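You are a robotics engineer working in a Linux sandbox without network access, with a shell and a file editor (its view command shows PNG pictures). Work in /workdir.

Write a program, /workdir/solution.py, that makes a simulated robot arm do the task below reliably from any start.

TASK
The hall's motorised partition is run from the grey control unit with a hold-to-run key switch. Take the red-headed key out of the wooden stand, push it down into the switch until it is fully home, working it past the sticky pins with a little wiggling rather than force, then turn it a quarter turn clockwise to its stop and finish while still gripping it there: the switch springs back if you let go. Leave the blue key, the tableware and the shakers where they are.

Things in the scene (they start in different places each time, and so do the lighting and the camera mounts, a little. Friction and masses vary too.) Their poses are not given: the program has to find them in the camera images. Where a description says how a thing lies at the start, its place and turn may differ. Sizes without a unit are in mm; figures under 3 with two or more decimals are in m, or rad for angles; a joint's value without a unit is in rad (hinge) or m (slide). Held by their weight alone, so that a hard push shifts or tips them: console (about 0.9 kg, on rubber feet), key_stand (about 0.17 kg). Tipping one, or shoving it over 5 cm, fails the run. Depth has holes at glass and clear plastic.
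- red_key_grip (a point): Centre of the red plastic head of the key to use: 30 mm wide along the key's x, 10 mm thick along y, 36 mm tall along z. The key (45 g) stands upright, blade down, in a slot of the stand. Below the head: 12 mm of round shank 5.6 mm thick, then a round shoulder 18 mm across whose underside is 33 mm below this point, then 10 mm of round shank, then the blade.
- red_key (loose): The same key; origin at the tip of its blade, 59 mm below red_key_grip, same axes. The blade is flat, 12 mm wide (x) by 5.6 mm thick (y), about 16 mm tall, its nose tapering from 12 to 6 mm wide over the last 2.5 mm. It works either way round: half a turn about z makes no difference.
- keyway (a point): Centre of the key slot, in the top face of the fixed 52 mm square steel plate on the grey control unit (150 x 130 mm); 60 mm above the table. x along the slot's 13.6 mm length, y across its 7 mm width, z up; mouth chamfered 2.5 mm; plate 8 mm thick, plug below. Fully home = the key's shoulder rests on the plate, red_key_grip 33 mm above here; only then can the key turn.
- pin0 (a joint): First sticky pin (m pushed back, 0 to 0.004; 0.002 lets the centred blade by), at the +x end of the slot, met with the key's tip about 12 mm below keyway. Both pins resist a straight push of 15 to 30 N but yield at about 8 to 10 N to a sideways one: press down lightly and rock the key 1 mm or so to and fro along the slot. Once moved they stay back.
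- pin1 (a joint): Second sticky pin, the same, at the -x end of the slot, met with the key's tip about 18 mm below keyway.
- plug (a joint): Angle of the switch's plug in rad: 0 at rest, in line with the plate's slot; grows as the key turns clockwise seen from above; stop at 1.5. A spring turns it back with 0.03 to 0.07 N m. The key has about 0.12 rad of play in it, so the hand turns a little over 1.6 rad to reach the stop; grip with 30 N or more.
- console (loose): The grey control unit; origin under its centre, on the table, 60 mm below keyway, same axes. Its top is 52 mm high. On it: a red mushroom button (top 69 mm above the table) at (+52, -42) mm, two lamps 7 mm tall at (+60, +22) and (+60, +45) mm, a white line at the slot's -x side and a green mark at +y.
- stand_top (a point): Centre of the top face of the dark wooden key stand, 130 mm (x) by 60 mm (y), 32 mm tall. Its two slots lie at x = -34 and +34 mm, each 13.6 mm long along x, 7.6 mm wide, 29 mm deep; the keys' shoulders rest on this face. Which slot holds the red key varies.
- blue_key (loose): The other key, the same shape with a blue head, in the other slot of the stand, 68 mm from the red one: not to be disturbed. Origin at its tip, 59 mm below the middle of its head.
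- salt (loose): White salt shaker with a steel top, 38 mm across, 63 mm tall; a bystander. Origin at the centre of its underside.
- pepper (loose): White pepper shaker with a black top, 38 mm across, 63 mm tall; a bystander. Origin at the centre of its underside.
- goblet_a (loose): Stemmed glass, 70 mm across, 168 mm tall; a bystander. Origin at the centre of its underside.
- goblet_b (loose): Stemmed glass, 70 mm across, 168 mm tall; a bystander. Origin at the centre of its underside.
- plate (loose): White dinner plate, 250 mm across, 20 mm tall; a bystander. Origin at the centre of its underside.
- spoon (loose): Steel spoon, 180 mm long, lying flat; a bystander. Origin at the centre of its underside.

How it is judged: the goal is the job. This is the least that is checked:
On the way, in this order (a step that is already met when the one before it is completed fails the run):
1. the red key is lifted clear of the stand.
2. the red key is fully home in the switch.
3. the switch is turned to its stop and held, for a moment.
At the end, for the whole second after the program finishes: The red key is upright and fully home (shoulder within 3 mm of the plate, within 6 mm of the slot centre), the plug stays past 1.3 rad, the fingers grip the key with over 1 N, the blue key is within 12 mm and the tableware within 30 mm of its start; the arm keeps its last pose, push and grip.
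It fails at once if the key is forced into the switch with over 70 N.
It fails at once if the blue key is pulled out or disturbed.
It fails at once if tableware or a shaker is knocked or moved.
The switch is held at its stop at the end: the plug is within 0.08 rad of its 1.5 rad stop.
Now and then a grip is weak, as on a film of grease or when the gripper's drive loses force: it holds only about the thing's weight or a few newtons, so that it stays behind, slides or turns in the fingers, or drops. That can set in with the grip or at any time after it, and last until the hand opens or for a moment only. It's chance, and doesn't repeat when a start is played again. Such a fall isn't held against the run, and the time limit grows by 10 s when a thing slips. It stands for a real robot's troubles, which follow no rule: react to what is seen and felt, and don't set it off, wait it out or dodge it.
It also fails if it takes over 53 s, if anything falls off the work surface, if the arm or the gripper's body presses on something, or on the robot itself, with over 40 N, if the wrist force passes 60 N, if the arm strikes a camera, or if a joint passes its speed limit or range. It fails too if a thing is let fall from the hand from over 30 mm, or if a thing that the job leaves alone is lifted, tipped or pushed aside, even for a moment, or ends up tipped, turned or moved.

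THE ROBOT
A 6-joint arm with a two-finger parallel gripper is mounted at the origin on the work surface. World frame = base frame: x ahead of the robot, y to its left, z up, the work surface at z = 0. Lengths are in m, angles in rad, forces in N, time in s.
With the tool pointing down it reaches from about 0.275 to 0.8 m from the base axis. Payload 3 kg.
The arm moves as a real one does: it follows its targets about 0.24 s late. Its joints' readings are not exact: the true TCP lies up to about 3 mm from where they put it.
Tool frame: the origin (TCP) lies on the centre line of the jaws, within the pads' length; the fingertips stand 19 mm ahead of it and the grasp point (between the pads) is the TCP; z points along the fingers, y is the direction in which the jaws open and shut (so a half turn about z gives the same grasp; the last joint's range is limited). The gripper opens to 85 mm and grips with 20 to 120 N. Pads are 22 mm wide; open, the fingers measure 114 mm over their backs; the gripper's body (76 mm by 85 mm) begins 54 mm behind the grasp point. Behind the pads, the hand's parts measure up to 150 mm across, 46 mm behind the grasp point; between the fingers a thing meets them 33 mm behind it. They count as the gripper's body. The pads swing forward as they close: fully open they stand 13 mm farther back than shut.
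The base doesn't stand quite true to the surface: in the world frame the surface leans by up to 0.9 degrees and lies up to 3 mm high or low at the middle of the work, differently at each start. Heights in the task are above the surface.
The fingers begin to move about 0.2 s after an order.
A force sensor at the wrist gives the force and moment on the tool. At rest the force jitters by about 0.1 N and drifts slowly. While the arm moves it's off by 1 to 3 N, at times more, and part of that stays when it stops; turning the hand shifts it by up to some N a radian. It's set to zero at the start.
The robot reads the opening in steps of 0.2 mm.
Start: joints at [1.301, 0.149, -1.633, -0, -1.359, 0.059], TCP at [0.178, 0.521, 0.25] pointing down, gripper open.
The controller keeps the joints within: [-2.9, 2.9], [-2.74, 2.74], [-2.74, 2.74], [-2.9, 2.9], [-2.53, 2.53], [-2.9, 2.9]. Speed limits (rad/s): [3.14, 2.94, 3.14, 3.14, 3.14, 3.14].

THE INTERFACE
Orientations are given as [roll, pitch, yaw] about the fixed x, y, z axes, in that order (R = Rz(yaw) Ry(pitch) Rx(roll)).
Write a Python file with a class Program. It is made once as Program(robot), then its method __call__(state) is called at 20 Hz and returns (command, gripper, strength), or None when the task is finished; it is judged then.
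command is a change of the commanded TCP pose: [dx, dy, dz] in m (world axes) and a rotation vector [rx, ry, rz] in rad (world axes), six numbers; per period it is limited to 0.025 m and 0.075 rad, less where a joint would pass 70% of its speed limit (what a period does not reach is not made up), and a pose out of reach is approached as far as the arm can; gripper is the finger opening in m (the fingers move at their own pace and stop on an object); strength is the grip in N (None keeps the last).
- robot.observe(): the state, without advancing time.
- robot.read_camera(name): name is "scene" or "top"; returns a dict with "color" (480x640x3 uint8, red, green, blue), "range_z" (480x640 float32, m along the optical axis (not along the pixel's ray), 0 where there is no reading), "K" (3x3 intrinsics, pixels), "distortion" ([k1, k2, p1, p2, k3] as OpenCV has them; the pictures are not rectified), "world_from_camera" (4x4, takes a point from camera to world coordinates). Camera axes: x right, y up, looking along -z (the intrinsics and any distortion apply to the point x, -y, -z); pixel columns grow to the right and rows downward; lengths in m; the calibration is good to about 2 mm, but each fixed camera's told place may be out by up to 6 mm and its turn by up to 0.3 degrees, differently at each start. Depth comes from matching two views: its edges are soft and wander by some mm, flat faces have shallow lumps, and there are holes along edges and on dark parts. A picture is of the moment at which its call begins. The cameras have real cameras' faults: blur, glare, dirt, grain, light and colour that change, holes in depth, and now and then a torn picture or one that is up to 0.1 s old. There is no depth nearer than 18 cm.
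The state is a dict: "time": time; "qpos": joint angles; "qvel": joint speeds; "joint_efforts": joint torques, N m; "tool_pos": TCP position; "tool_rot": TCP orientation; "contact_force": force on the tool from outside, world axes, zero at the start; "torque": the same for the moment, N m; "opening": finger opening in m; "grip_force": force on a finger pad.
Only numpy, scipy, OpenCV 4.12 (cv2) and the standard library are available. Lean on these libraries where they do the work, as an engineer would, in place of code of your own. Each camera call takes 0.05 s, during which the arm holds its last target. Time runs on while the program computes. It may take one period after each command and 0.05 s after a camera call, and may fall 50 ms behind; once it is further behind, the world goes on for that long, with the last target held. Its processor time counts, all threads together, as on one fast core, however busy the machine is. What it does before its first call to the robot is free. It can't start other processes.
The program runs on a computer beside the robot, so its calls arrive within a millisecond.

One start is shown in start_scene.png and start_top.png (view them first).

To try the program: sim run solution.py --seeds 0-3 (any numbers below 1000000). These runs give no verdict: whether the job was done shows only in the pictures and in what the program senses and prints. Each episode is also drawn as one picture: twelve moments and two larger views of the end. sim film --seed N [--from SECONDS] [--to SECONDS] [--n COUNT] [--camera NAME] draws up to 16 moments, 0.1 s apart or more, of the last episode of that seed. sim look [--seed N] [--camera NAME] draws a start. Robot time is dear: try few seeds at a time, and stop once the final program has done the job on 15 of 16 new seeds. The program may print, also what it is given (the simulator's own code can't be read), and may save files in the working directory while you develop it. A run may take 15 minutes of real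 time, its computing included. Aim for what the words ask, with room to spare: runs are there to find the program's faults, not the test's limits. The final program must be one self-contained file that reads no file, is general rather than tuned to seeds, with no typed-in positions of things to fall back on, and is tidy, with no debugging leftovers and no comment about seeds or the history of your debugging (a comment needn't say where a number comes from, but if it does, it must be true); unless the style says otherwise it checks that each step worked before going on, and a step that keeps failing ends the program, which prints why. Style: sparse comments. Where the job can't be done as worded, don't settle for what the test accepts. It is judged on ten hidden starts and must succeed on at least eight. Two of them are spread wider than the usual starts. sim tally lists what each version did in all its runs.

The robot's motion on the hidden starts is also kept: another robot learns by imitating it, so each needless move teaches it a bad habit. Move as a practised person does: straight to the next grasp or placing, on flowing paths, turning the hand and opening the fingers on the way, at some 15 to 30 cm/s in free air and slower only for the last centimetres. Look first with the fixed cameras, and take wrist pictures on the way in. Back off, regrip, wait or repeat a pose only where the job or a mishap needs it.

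View /workdir/start_scene.png

View /workdir/start_top.png

```bash
cd /workdir; ls -la; sim --help; sim run --help; sim look --help; sim film --help; nproc; python3 -c "import cv2,scipy,matplotlib;print(1)"
```

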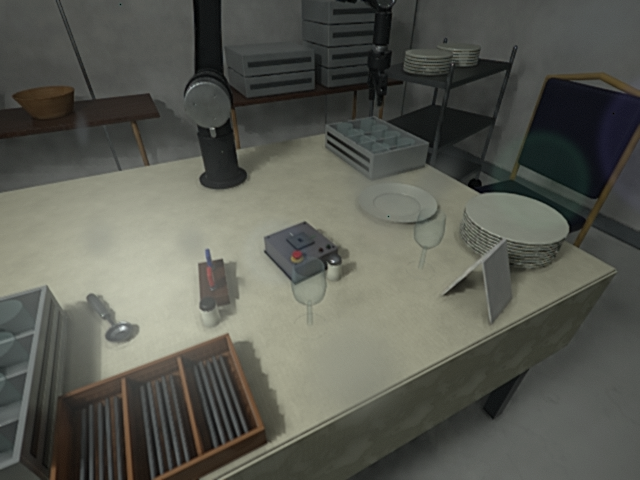

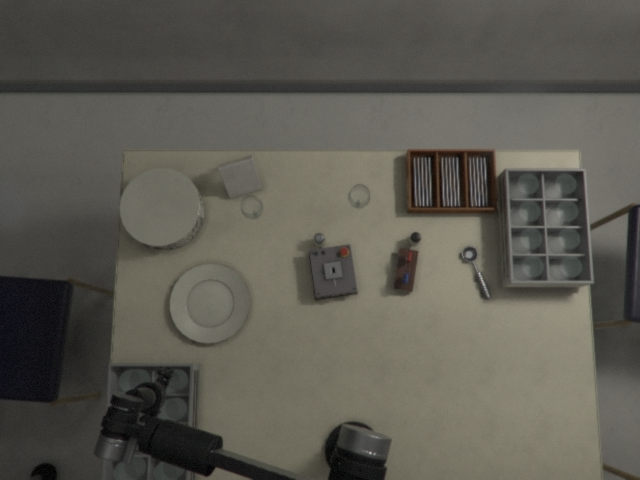

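```text
total 740
drwxr-xr-x  3 agent agent   4096 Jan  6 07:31 .
drwxr-xr-x 23 root  root    4096 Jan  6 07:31 ..
drwxr-xr-x  2 agent agent   4096 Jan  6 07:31 pics
-rw-r--r--  1 agent agent 394887 Jan  1  1970 start_scene.png
-rw-r--r--  1 agent agent 345212 Jan  1  1970 start_top.png
usage: sim [-h] {run,look,film,tally} ...

positional arguments:
  {run,look,film,tally}

options:
  -h, --help            show this help message and exit
usage: sim run [-h] [--seeds SEEDS] [--film] program

positional arguments:
  program

options:
  -h, --help     show this help message and exit
  --seeds SEEDS
  --film
usage: sim look [-h] [--seed SEED] [--camera CAMERA]

options:
  -h, --help       show this help message and exit
  --seed SEED
  --camera CAMERA
usage: sim film [-h] [--seed SEED] [--from START] [--to STOP] [--n N]
                [--camera CAMERA]

options:
  -h, --help       show this help message and exit
  --seed SEED
  --from START
  --to STOP
  --n N
  --camera CAMERA
4
Traceback (most recent call last):
  File "<string>", line 1, in <module>
    import cv2,scipy,matplotlib;print(1)
    ^^^^^^^^^^^^^^^^^^^^^^^^^^^
ModuleNotFoundError: No module named 'matplotlib'
```

```bash
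cd /workdir; mkdir -p data; cat > cap.py <<'E'
import numpy as np, pickle, time, os
class Program:
    def __init__(s, robot):
        s.r=robot
    def __call__(s, st):
        d={'st':st}
        for n in ('top','scene'):
            d[n]=[s.r.read_camera(n) for i in range(4)]
        k=len(os.listdir('/workdir/data'))
        pickle.dump(d,open(f'/workdir/data/c{k}.pkl','wb'))
        print(k,st); 
        for n in ('top','scene'):
            c=d[n][0]; print(c['K'],c['distortion'],c['world_from_camera'])
        return None
E
time sim run cap.py --seeds 0-7; ls data pics
```

```text
seed 0: ran (1.7 s)
  peaks (forces smoothed over 0.04 s; joint_speed as a share of its limit): {'wrist_N': 0.02, 'joint_speed': 0.0}
  printed:
    2 {'time': 0.0, 'qpos': array([ 1.30088935e+00,  1.49605564e-01, -1.63351949e+00,  8.61293733e-05,
           -1.35949470e+00,  5.88695574e-02]), 'qvel': array([ 1.34606332e-03, -7.83445988e-04, -2.83004750e-03, -1.07446314e-03,
           -2.01764485e-03, -6.66026664e-05]), 'joint_efforts': array([-2.82876904e-02, -2.55843286e+01,  2.52534904e+01, -7.10115635e-01,
           -3.31184826e-02,  1.46517862e-03]), 'tool_pos': array([0.17750567, 0.52034016, 0.24976208]), 'tool_rot': array([-3.14156903e+00,  1.03027491e-03,  1.24200169e+00]), 'contact_force': array([0., 0., 0.]), 'torque': array([-5.52219467e-05, -7.76990432e-04,  4.70009593e-04]), 'grip_force': 0.0, 'opening': 0.085306}
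    [[608.53333333   0.         325.76666667]
     [  0.         608.53333333 255.5       ]
     [  0.           0.           1.        ]] [-0.0007  0.      0.      0.      0.    ] [[-0.00730739  0.98533439 -0.17047796  0.27076085]
     [-0.99994116 -0.00856696 -0.006654    0.06446943]
     [-0.00801689  0.17041931  0.98533902  1.89383029]
     [ 0.          0.          0.          1.        ]]
    [[350.07333333   0.         318.3       ]
     [  0.         350.07333333 240.21333333]
     [  0.           0.           1.        ]] [0. 0. 0. 0. 0.] [[ 0.43370795 -0.57726993  0.6918503   1.18508363]
     [ 0.90098219  0.2681776  -0.34104526 -0.21024972]
     [ 0.01133642  0.77125884  0.63642068  0.62712822]
     [ 0.          0.          0.          1.        ]]
seed 1: ran (1.7 s)
  peaks (forces smoothed over 0.04 s; joint_speed as a share of its limit): {'wrist_N': 0.04, 'joint_speed': 0.0}
  printed:
    3 {'time': 0.0, 'qpos': array([ 1.30091598e+00,  1.49612023e-01, -1.63354188e+00,  7.42989231e-05,
           -1.35949507e+00,  5.89069170e-02]), 'qvel': array([-0.00042263,  0.00052519, -0.0016784 ,  0.00045607,  0.00232073,
            0.00244255]), 'joint_efforts': array([-3.22386352e-01, -2.52626111e+01,  2.01573514e+01, -7.31472969e-01,
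           -2.35720653e-03,  3.53332823e-03]), 'tool_pos': array([0.17749267, 0.52033502, 0.24974809]), 'tool_rot': array([-3.14158234e+00,  1.05876107e-03,  1.24199345e+00]), 'contact_force': array([0., 0., 0.]), 'torque': array([0.00900576, 0.00600349, 0.00339347]), 'grip_force': 0.0, 'opening': 0.085306}
    [[608.53333333   0.         325.76666667]
     [  0.         608.53333333 255.5       ]
     [  0.           0.           1.        ]] [-0.0007  0.      0.      0.      0.    ] [[-1.99531175e-02  9.86368353e-01 -1.63338134e-01  2.76546318e-01]
     [-9.99788968e-01 -2.04835228e-02 -1.56357796e-03  9.24273771e-02]
     [-4.88800421e-03  1.63272466e-01  9.86568907e-01  1.91604284e+00]
     [ 0.00000000e+00  0.00000000e+00  0.00000000e+00  1.00000000e+00]]
    [[350.07333333   0.         318.3       ]
     [  0.         350.07333333 240.21333333]
     [  0.           0.           1.        ]] [0. 0. 0. 0. 0.] [[ 0.46502992 -0.5313463   0.70810895  1.1949673 ]
     [ 0.88529354  0.2776716  -0.37303329 -0.22593715]
     [ 0.00158811  0.80035592  0.59952304  0.58122684]
     [ 0.          0.          0.          1.        ]]
seed 2: ran (1.7 s)
  peaks (forces smoothed over 0.04 s; joint_speed as a share of its limit): {'wrist_N': 0.02, 'joint_speed': 0.0}
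  printed:
    1 {'time': 0.0, 'qpos': array([ 1.30091978e+00,  1.49620448e-01, -1.63352951e+00,  8.40780192e-05,
           -1.35950531e+00,  5.89185585e-02]), 'qvel': array([-0.0009821 , -0.00107033,  0.00147596,  0.00106825,  0.0023056 ,
           -0.00262727]), 'joint_efforts': array([ 4.17487558e-02, -2.56667048e+01,  2.52288945e+01, -7.04868484e-01,
           -3.88666141e-02, -2.70050519e-03]), 'tool_pos': array([0.17748836, 0.52033796, 0.24974908]), 'tool_rot': array([-3.14157318e+00,  1.06561258e-03,  1.24198355e+00]), 'contact_force': array([0., 0., 0.]), 'torque': array([-0.00013825,  0.00130834,  0.00098661]), 'grip_force': 0.0, 'opening': 0.085306}
    [[608.53333333   0.         325.76666667]
     [  0.         608.53333333 255.5       ]
     [  0.           0.           1.        ]] [-0.0007  0.      0.      0.      0.    ] [[ 0.01440229  0.98409342 -0.17706697  0.25913108]
     [-0.99986755  0.01551663  0.00491018  0.0878577 ]
     [ 0.00757956  0.1769728   0.98418656  1.91623959]
     [ 0.          0.          0.          1.        ]]
    [[350.07333333   0.         318.3       ]
     [  0.         350.07333333 240.21333333]
     [  0.           0.           1.        ]] [0. 0. 0. 0. 0.] [[ 0.42221938 -0.57232747  0.70297373  1.20260598]
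     [ 0.90646477  0.27275876 -0.32237288 -0.20521347]
     [-0.00723939  0.773333    0.63395873  0.61087511]
     [ 0.          0.          0.          1.        ]]
seed 3: ran (1.7 s)
  peaks (forces smoothed over 0.04 s; joint_speed as a share of its limit): {'wrist_N': 0.02, 'joint_speed': 0.0}
  printed:
    0 {'time': 0.0, 'qpos': array([ 1.30089291e+00,  1.49616444e-01, -1.63354432e+00,  7.92550511e-05,
           -1.35947160e+00,  5.88994326e-02]), 'qvel': array([-0.00103197,  0.00139141,  0.00016162,  0.0017361 ,  0.00048362,
           -0.00086511]), 'joint_efforts': array([ 3.65259418e-01, -2.55989639e+01,  2.52500970e+01, -6.71954333e-01,
           -3.12525453e-02, -5.15906879e-04]), 'tool_pos': array([0.17750484, 0.52033693, 0.24974421]), 'tool_rot': array([-3.14157652e+00,  1.04247462e-03,  1.24197682e+00]), 'contact_force': array([0., 0., 0.]), 'torque': array([-0.00708974,  0.00111045,  0.00540468]), 'grip_force': 0.0, 'opening': 0.085306}
    [[608.53333333   0.         325.76666667]
     [  0.         608.53333333 255.5       ]
     [  0.           0.           1.        ]] [-0.0007  0.      0.      0.      0.    ] [[ 0.02320765  0.98529871 -0.16925676  0.24870117]
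     [-0.99971591  0.02195249 -0.00928349  0.08273904]
     [-0.00543141  0.16942412  0.98552827  1.91141131]
     [ 0.          0.          0.          1.        ]]
    [[350.07333333   0.         318.3       ]
     [  0.         350.07333333 240.21333333]
     [  0.           0.           1.        ]] [0. 0. 0. 0. 0.] [[ 0.43266576 -0.58159035  0.68887808  1.19426888]
     [ 0.90154199  0.27509847 -0.33398033 -0.21694849]
     [ 0.00473043  0.76555437  0.64335381  0.61969025]
     [ 0.          0.          0.          1.        ]]
seed 4: ran (1.7 s)
  peaks (forces smoothed over 0.04 s; joint_speed as a share of its limit): {'wrist_N': 0.03, 'joint_speed': 0.0}
  printed:
    6 {'time': 0.0, 'qpos': array([ 1.30091505e+00,  1.49612097e-01, -1.63353681e+00,  9.59421836e-05,
           -1.35949241e+00,  5.88985816e-02]), 'qvel': array([-0.00023637,  0.00068596, -0.00085928, -0.00144451, -0.00210162,
            0.00071455]), 'joint_efforts': array([-2.32648215e-01, -3.45390858e+01,  2.01605206e+01, -7.22146415e-01,
           -7.70351197e-03, -2.03570547e-03]), 'tool_pos': array([0.17748775, 0.52033906, 0.24974948]), 'tool_rot': array([-3.14156076e+00,  1.05237412e-03,  1.24199631e+00]), 'contact_force': array([0., 0., 0.]), 'torque': array([ 0.00125766, -0.00235225,  0.01100738]), 'grip_force': 0.0, 'opening': 0.085306}
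    [[608.53333333   0.         325.76666667]
     [  0.         608.53333333 255.5       ]
     [  0.           0.           1.        ]] [-0.0007  0.      0.      0.      0.    ] [[ 0.01179354  0.985759   -0.16775012  0.27072539]
     [-0.99991926  0.01083239 -0.0066436   0.08282666]
     [-0.00473185  0.16781493  0.98580716  1.92145668]
     [ 0.          0.          0.          1.        ]]
    [[350.07333333   0.         318.3       ]
     [  0.         350.07333333 240.21333333]
     [  0.           0.           1.        ]] [0. 0. 0. 0. 0.] [[ 0.42759493 -0.54233703  0.72321028  1.20642742]
     [ 0.9038451   0.2698226  -0.3320539  -0.18757959]
     [-0.01505335  0.79565464  0.60556345  0.6119795 ]
     [ 0.          0.          0.          1.        ]]
seed 5: ran (1.7 s)
  peaks (forces smoothed over 0.04 s; joint_speed as a share of its limit): {'wrist_N': 0.02, 'joint_speed': 0.0}
  printed:
    5 {'time': 0.0, 'qpos': array([ 1.30091059e+00,  1.49606366e-01, -1.63353678e+00,  6.17483842e-05,
           -1.35948358e+00,  5.88806842e-02]), 'qvel': array([ 0.00072766,  0.00289642, -0.00199709, -0.00246771,  0.00164342,
           -0.00035765]), 'joint_efforts': array([-3.88796080e-02, -2.57195136e+01,  2.52091324e+01, -7.08798182e-01,
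           -4.68443616e-02,  1.78832146e-03]), 'tool_pos': array([0.17750058, 0.5203387 , 0.24975432]), 'tool_rot': array([3.14159206e+00, 1.03583515e-03, 1.24201692e+00]), 'contact_force': array([0., 0., 0.]), 'torque': array([-0.0105934 , -0.00372581, -0.00090376]), 'grip_force': 0.0, 'opening': 0.085306}
    [[608.53333333   0.         325.76666667]
     [  0.         608.53333333 255.5       ]
     [  0.           0.           1.        ]] [-0.0007  0.      0.      0.      0.    ] [[-1.60601923e-02  9.85652623e-01 -1.68020764e-01  2.63243900e-01]
     [-9.99864572e-01 -1.64355297e-02 -8.43382271e-04  7.81663866e-02]
     [-3.59279221e-03  1.67984465e-01  9.85783096e-01  1.90257347e+00]
     [ 0.00000000e+00  0.00000000e+00  0.00000000e+00  1.00000000e+00]]
    [[350.07333333   0.         318.3       ]
     [  0.         350.07333333 240.21333333]
     [  0.           0.           1.        ]] [0. 0. 0. 0. 0.] [[ 0.43952696 -0.56867892  0.69528436  1.19141469]
     [ 0.89782341  0.25487314 -0.3591     -0.22507434]
     [ 0.02700329  0.78207671  0.62259686  0.60792289]
     [ 0.          0.          0.          1.        ]]
seed 6: ran (1.7 s)
  peaks (forces smoothed over 0.04 s; joint_speed as a share of its limit): {'wrist_N': 0.02, 'joint_speed': 0.0}
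  printed:
    4 {'time': 0.0, 'qpos': array([ 1.30089890e+00,  1.49597218e-01, -1.63354016e+00,  7.93463989e-05,
           -1.35951404e+00,  5.89159713e-02]), 'qvel': array([-0.00149521,  0.0023372 ,  0.00025769, -0.00138363, -0.00015374,
            0.0005751 ]), 'joint_efforts': array([-2.94077302e-01, -3.47079782e+01,  2.53239273e+01, -7.24802092e-01,
           -1.08634266e-02,  1.72687331e-03]), 'tool_pos': array([0.17749892, 0.520328  , 0.24975682]), 'tool_rot': array([-3.14157757e+00,  1.06148781e-03,  1.24196626e+00]), 'contact_force': array([0., 0., 0.]), 'torque': array([ 0.00131026, -0.00708927,  0.00488831]), 'grip_force': 0.0, 'opening': 0.085306}
    [[608.53333333   0.         325.76666667]
     [  0.         608.53333333 255.5       ]
     [  0.           0.           1.        ]] [-0.0007  0.      0.      0.      0.    ] [[ 1.26541416e-02  9.88473144e-01 -1.50866549e-01  3.10279595e-01]
     [-9.99918544e-01  1.27607852e-02 -2.61273346e-04  7.17203217e-02]
     [ 1.66691393e-03  1.50857566e-01  9.88554104e-01  1.91108145e+00]
     [ 0.00000000e+00  0.00000000e+00  0.00000000e+00  1.00000000e+00]]
    [[350.07333333   0.         318.3       ]
     [  0.         350.07333333 240.21333333]
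     [  0.           0.           1.        ]] [0. 0. 0. 0. 0.] [[ 4.52150485e-01 -5.54289787e-01  6.98800952e-01  1.19318420e+00]
     [ 8.91941485e-01  2.80483668e-01 -3.54639675e-01 -2.12413783e-01]
     [ 5.70895320e-04  7.83640060e-01  6.21214883e-01  6.14724174e-01]
     [ 0.00000000e+00  0.00000000e+00  0.00000000e+00  1.00000000e+00]]
seed 7: ran (1.7 s)
  peaks (forces smoothed over 0.04 s; joint_speed as a share of its limit): {'wrist_N': 0.02, 'joint_speed': 0.0}
  printed:
    7 {'time': 0.0, 'qpos': array([ 1.30088618e+00,  1.49622565e-01, -1.63354015e+00,  5.45167054e-05,
           -1.35948588e+00,  5.88852608e-02]), 'qvel': array([-1.27253494e-03,  1.66186776e-04,  1.00460030e-05,  1.15527949e-04,
            1.95432644e-03, -1.91607631e-03]), 'joint_efforts': array([ 1.49912449e-01, -2.57416436e+01,  2.51998649e+01, -6.87554700e-01,
           -4.80406010e-02, -5.14580428e-03]), 'tool_pos': array([0.17751465, 0.52033137, 0.24974413]), 'tool_rot': array([3.14158371e+00, 1.05724855e-03, 1.24198945e+00]), 'contact_force': array([0., 0., 0.]), 'torque': array([ 0.00835417, -0.00291191, -0.00771344]), 'grip_force': 0.0, 'opening': 0.085306}
    [[608.53333333   0.         325.76666667]
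     [  0.         608.53333333 255.5       ]
     [  0.           0.           1.        ]] [-0.0007  0.      0.      0.      0.    ] [[ 0.02955083  0.98195078 -0.18681384  0.23624056]
     [-0.99941836  0.02584355 -0.02224969  0.05833889]
     [-0.01702017  0.18736268  0.98214334  1.89510845]
     [ 0.          0.          0.          1.        ]]
    [[350.07333333   0.         318.3       ]
     [  0.         350.07333333 240.21333333]
     [  0.           0.           1.        ]] [0. 0. 0. 0. 0.] [[ 0.46564251 -0.54641302  0.69613926  1.17501528]
     [ 0.88493168  0.29508336 -0.36030783 -0.22936486]
     [-0.00854222  0.78381033  0.62094155  0.5898284 ]
     [ 0.          0.          0.          1.        ]]
8 run
data:
c0.pkl
c1.pkl
c2.pkl
c3.pkl
c4.pkl
c5.pkl
c6.pkl
c7.pkl

pics:

real	0m17.847s
user	0m0.023s
sys	0m0.008s
```

```bash
cd /workdir; cat > viz.py <<'E'
import numpy as np, pickle, cv2, sys
def cloud(c):
    K=c['K'];v,u=np.mgrid[:480,:640]
    p=cv2.undistortPoints(np.stack([u,v],-1).reshape(-1,1,2).astype(np.float32),K,np.array(c['distortion'])).reshape(480,640,2)
    z=c['range_z'];P=np.stack([p[...,0]*z,-p[...,1]*z,-z],-1)
    T=c['world_from_camera'];return P@T[:3,:3].T+T[:3,3]
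def proj(c,P):
    T=c['world_from_camera'];q=(P-T[:3,3])@T[:3,:3];K=c['K']
    return np.stack([K[0,0]*q[...,0]/-q[...,2]+K[0,2],K[1,1]*q[...,1]/q[...,2]+K[1,2]],-1)
if __name__=='__main__':
  for part in (0,1):
    rows=[]
    for k in range(part*4,part*4+4):
        d=pickle.load(open(f'data/c{k}.pkl','rb'));row=[]
        for n in('top','scene'):
            c=d[n][0];u,v=proj(c,np.array([.52,0,.04])).astype(int)
            sl=np.s_[v-55:v+55,u-110:u+110]
            z=cloud(c)[...,2];h=cv2.applyColorMap(np.clip((z+.01)/.1*255,0,255).astype(np.uint8),cv2.COLORMAP_TURBO);h[c['range_z']==0]=0
            row+=[c['color'][...,::-1][sl],h[sl]]
        rows.append(np.hstack(row))
    cv2.imwrite(f'o{part}.png',cv2.resize(np.vstack(rows),None,fx=2.3,fy=2.3,interpolation=cv2.INTER_CUBIC))
E
python3 viz.py
```

View /workdir/o0.png

View /workdir/o1.png

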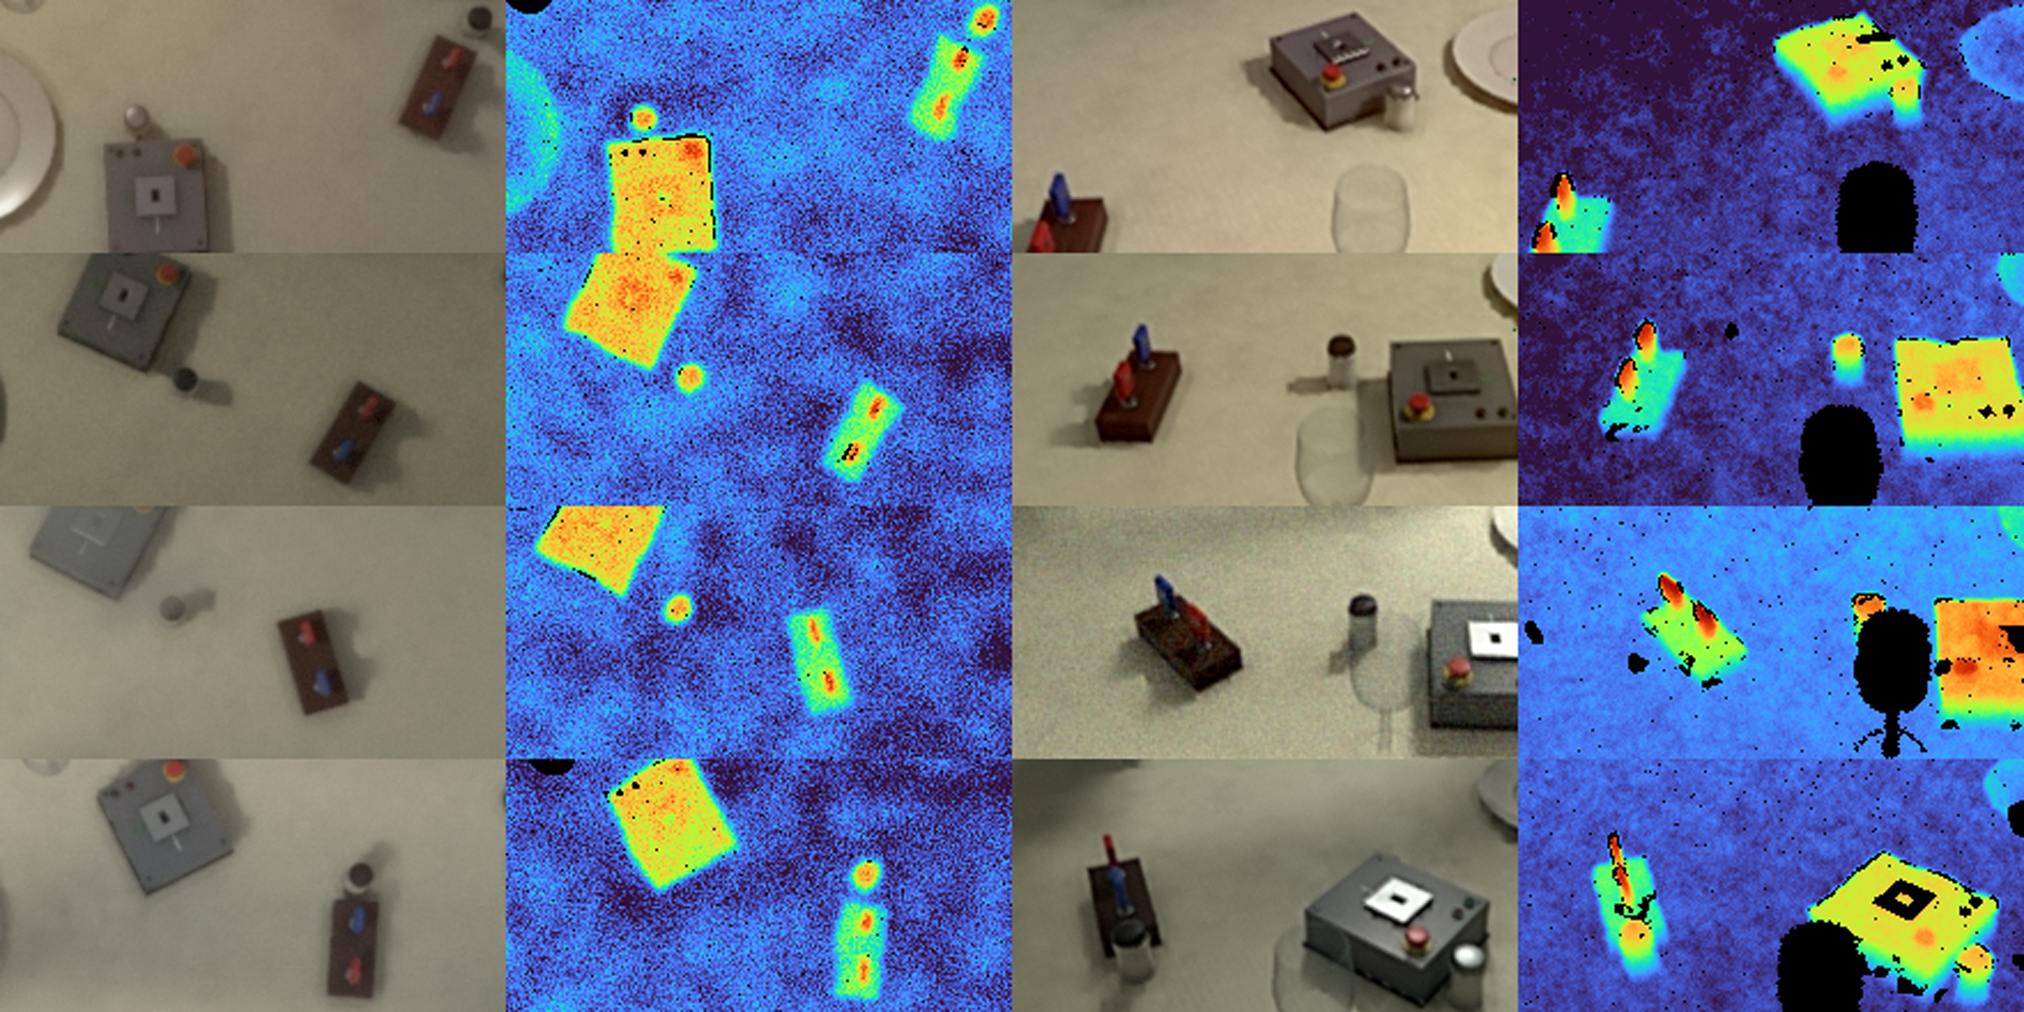

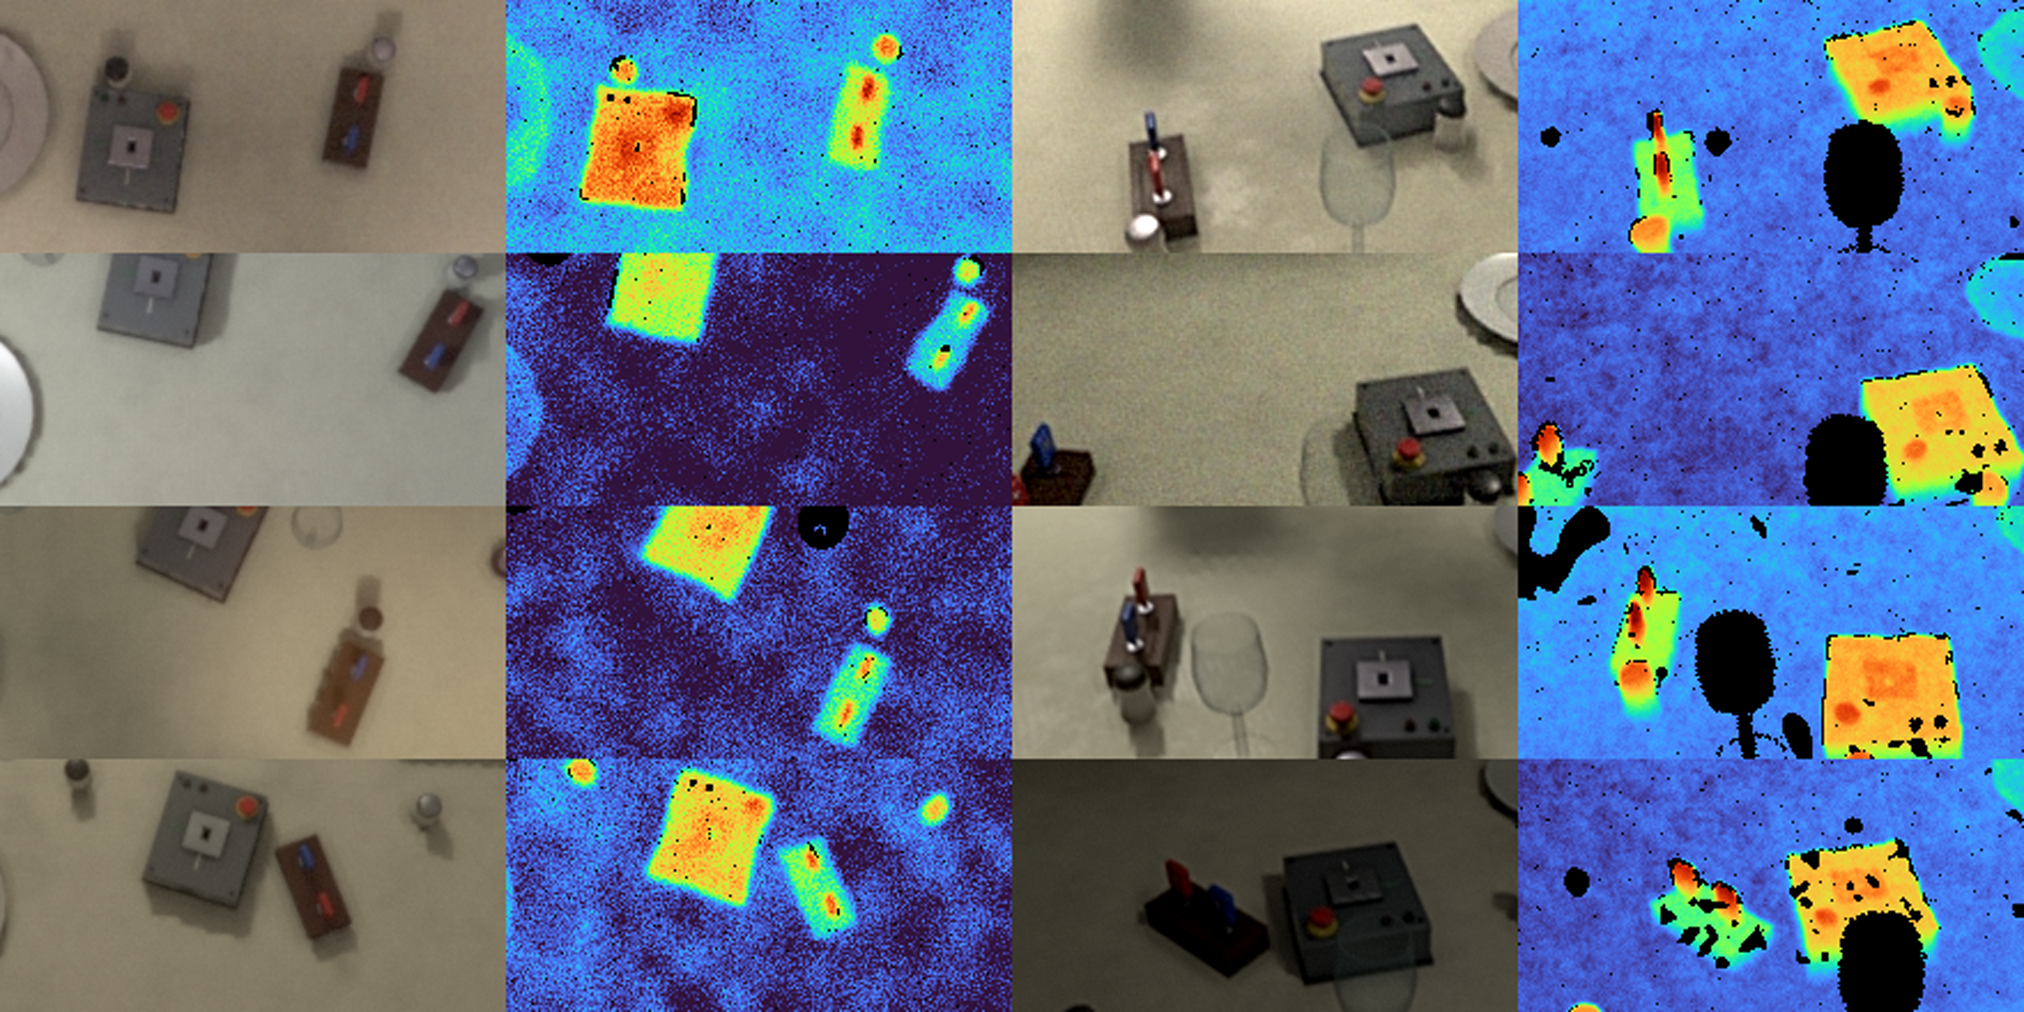

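```bash
cd /workdir; cat > v2.py <<'E'
from viz import *
rows=[]
ims=[]
for k in range(8):
    d=pickle.load(open(f'data/c{k}.pkl','rb'))
    c=d['top'][0]
    im=np.mean([x['color'] for x in d['top']],0)[...,::-1]
    im=np.clip(im*170/np.median(im[200:350,150:500]),0,255).astype(np.uint8)
    z=cloud(c)[...,2];h=cv2.applyColorMap(np.clip((z+.01)/.2*255,0,255).astype(np.uint8),cv2.COLORMAP_TURBO);h[c['range_z']==0]=0
    ims.append(np.hstack([im[140:480,100:600],h[140:480,100:600]]))
    print(k,[np.round(np.median(cloud(x)[...,2][330:400,250:450]),4) for x in d['top']],[x['color'].mean().round(1) for x in d['top']],[np.round(np.median(cloud(x)[...,2][200:260,80:200]),4) for x in d['scene']],[x['color'].mean().round(1) for x in d['scene']])
cv2.imwrite('o0.png',np.vstack([np.hstack(ims[i:i+2]) for i in range(0,8,2)]))
E
python3 v2.py
```

View /workdir/o0.png

```text
0 [np.float64(-0.0003), np.float64(-0.0003), np.float64(-0.0007), np.float64(-0.0006)] [np.float64(92.4), np.float64(89.8), np.float64(87.0), np.float64(88.8)] [np.float64(-0.0109), np.float64(-0.0111), np.float64(-0.0109), np.float64(-0.0108)] [np.float64(93.2), np.float64(94.2), np.float64(90.7), np.float64(90.3)]
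1 [np.float64(-0.0), np.float64(0.0001), np.float64(-0.0004), np.float64(-0.0001)] [np.float64(83.5), np.float64(83.3), np.float64(83.7), np.float64(84.0)] [np.float64(-0.0106), np.float64(-0.0106), np.float64(-0.0107), np.float64(-0.0108)] [np.float64(78.6), np.float64(79.6), np.float64(77.8), np.float64(78.0)]
2 [np.float64(0.001), np.float64(0.0006), np.float64(0.0003), np.float64(0.0006)] [np.float64(98.2), np.float64(98.2), np.float64(100.2), np.float64(98.2)] [np.float64(0.0047), np.float64(0.0044), np.float64(0.0046), np.float64(0.0045)] [np.float64(90.9), np.float64(92.7), np.float64(95.7), np.float64(91.3)]
3 [np.float64(0.003), np.float64(0.0031), np.float64(0.0025), np.float64(0.0029)] [np.float64(110.6), np.float64(115.5), np.float64(114.3), np.float64(114.3)] [np.float64(0.0003), np.float64(0.0004), np.float64(0.0005), np.float64(0.0005)] [np.float64(62.2), np.float64(62.0), np.float64(62.4), np.float64(62.7)]
4 [np.float64(0.0133), np.float64(0.0126), np.float64(0.0126), np.float64(0.0127)] [np.float64(98.1), np.float64(97.9), np.float64(97.7), np.float64(99.8)] [np.float64(0.0066), np.float64(0.0064), np.float64(0.0065), np.float64(0.0064)] [np.float64(94.1), np.float64(94.1), np.float64(94.1), np.float64(92.4)]
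5 [np.float64(-0.0101), np.float64(-0.0106), np.float64(-0.0103), np.float64(-0.0102)] [np.float64(112.1), np.float64(112.1), np.float64(112.1), np.float64(112.1)] [np.float64(-0.003), np.float64(-0.0032), np.float64(-0.0029), np.float64(-0.003)] [np.float64(67.6), np.float64(69.6), np.float64(67.7), np.float64(67.2)]
6 [np.float64(-0.0034), np.float64(-0.0032), np.float64(-0.0033), np.float64(-0.0028)] [np.float64(90.1), np.float64(90.6), np.float64(96.7), np.float64(88.2)] [np.float64(0.0133), np.float64(0.013), np.float64(0.0156), np.float64(0.0121)] [np.float64(59.7), np.float64(59.7), np.float64(60.6), np.float64(58.9)]
7 [np.float64(-0.0055), np.float64(-0.0054), np.float64(-0.0053), np.float64(-0.0055)] [np.float64(92.0), np.float64(92.0), np.float64(94.7), np.float64(90.6)] [np.float64(-0.0029), np.float64(-0.0028), np.float64(-0.003), np.float64(-0.0029)] [np.float64(29.7), np.float64(29.9), np.float64(29.8), np.float64(29.6)]
```

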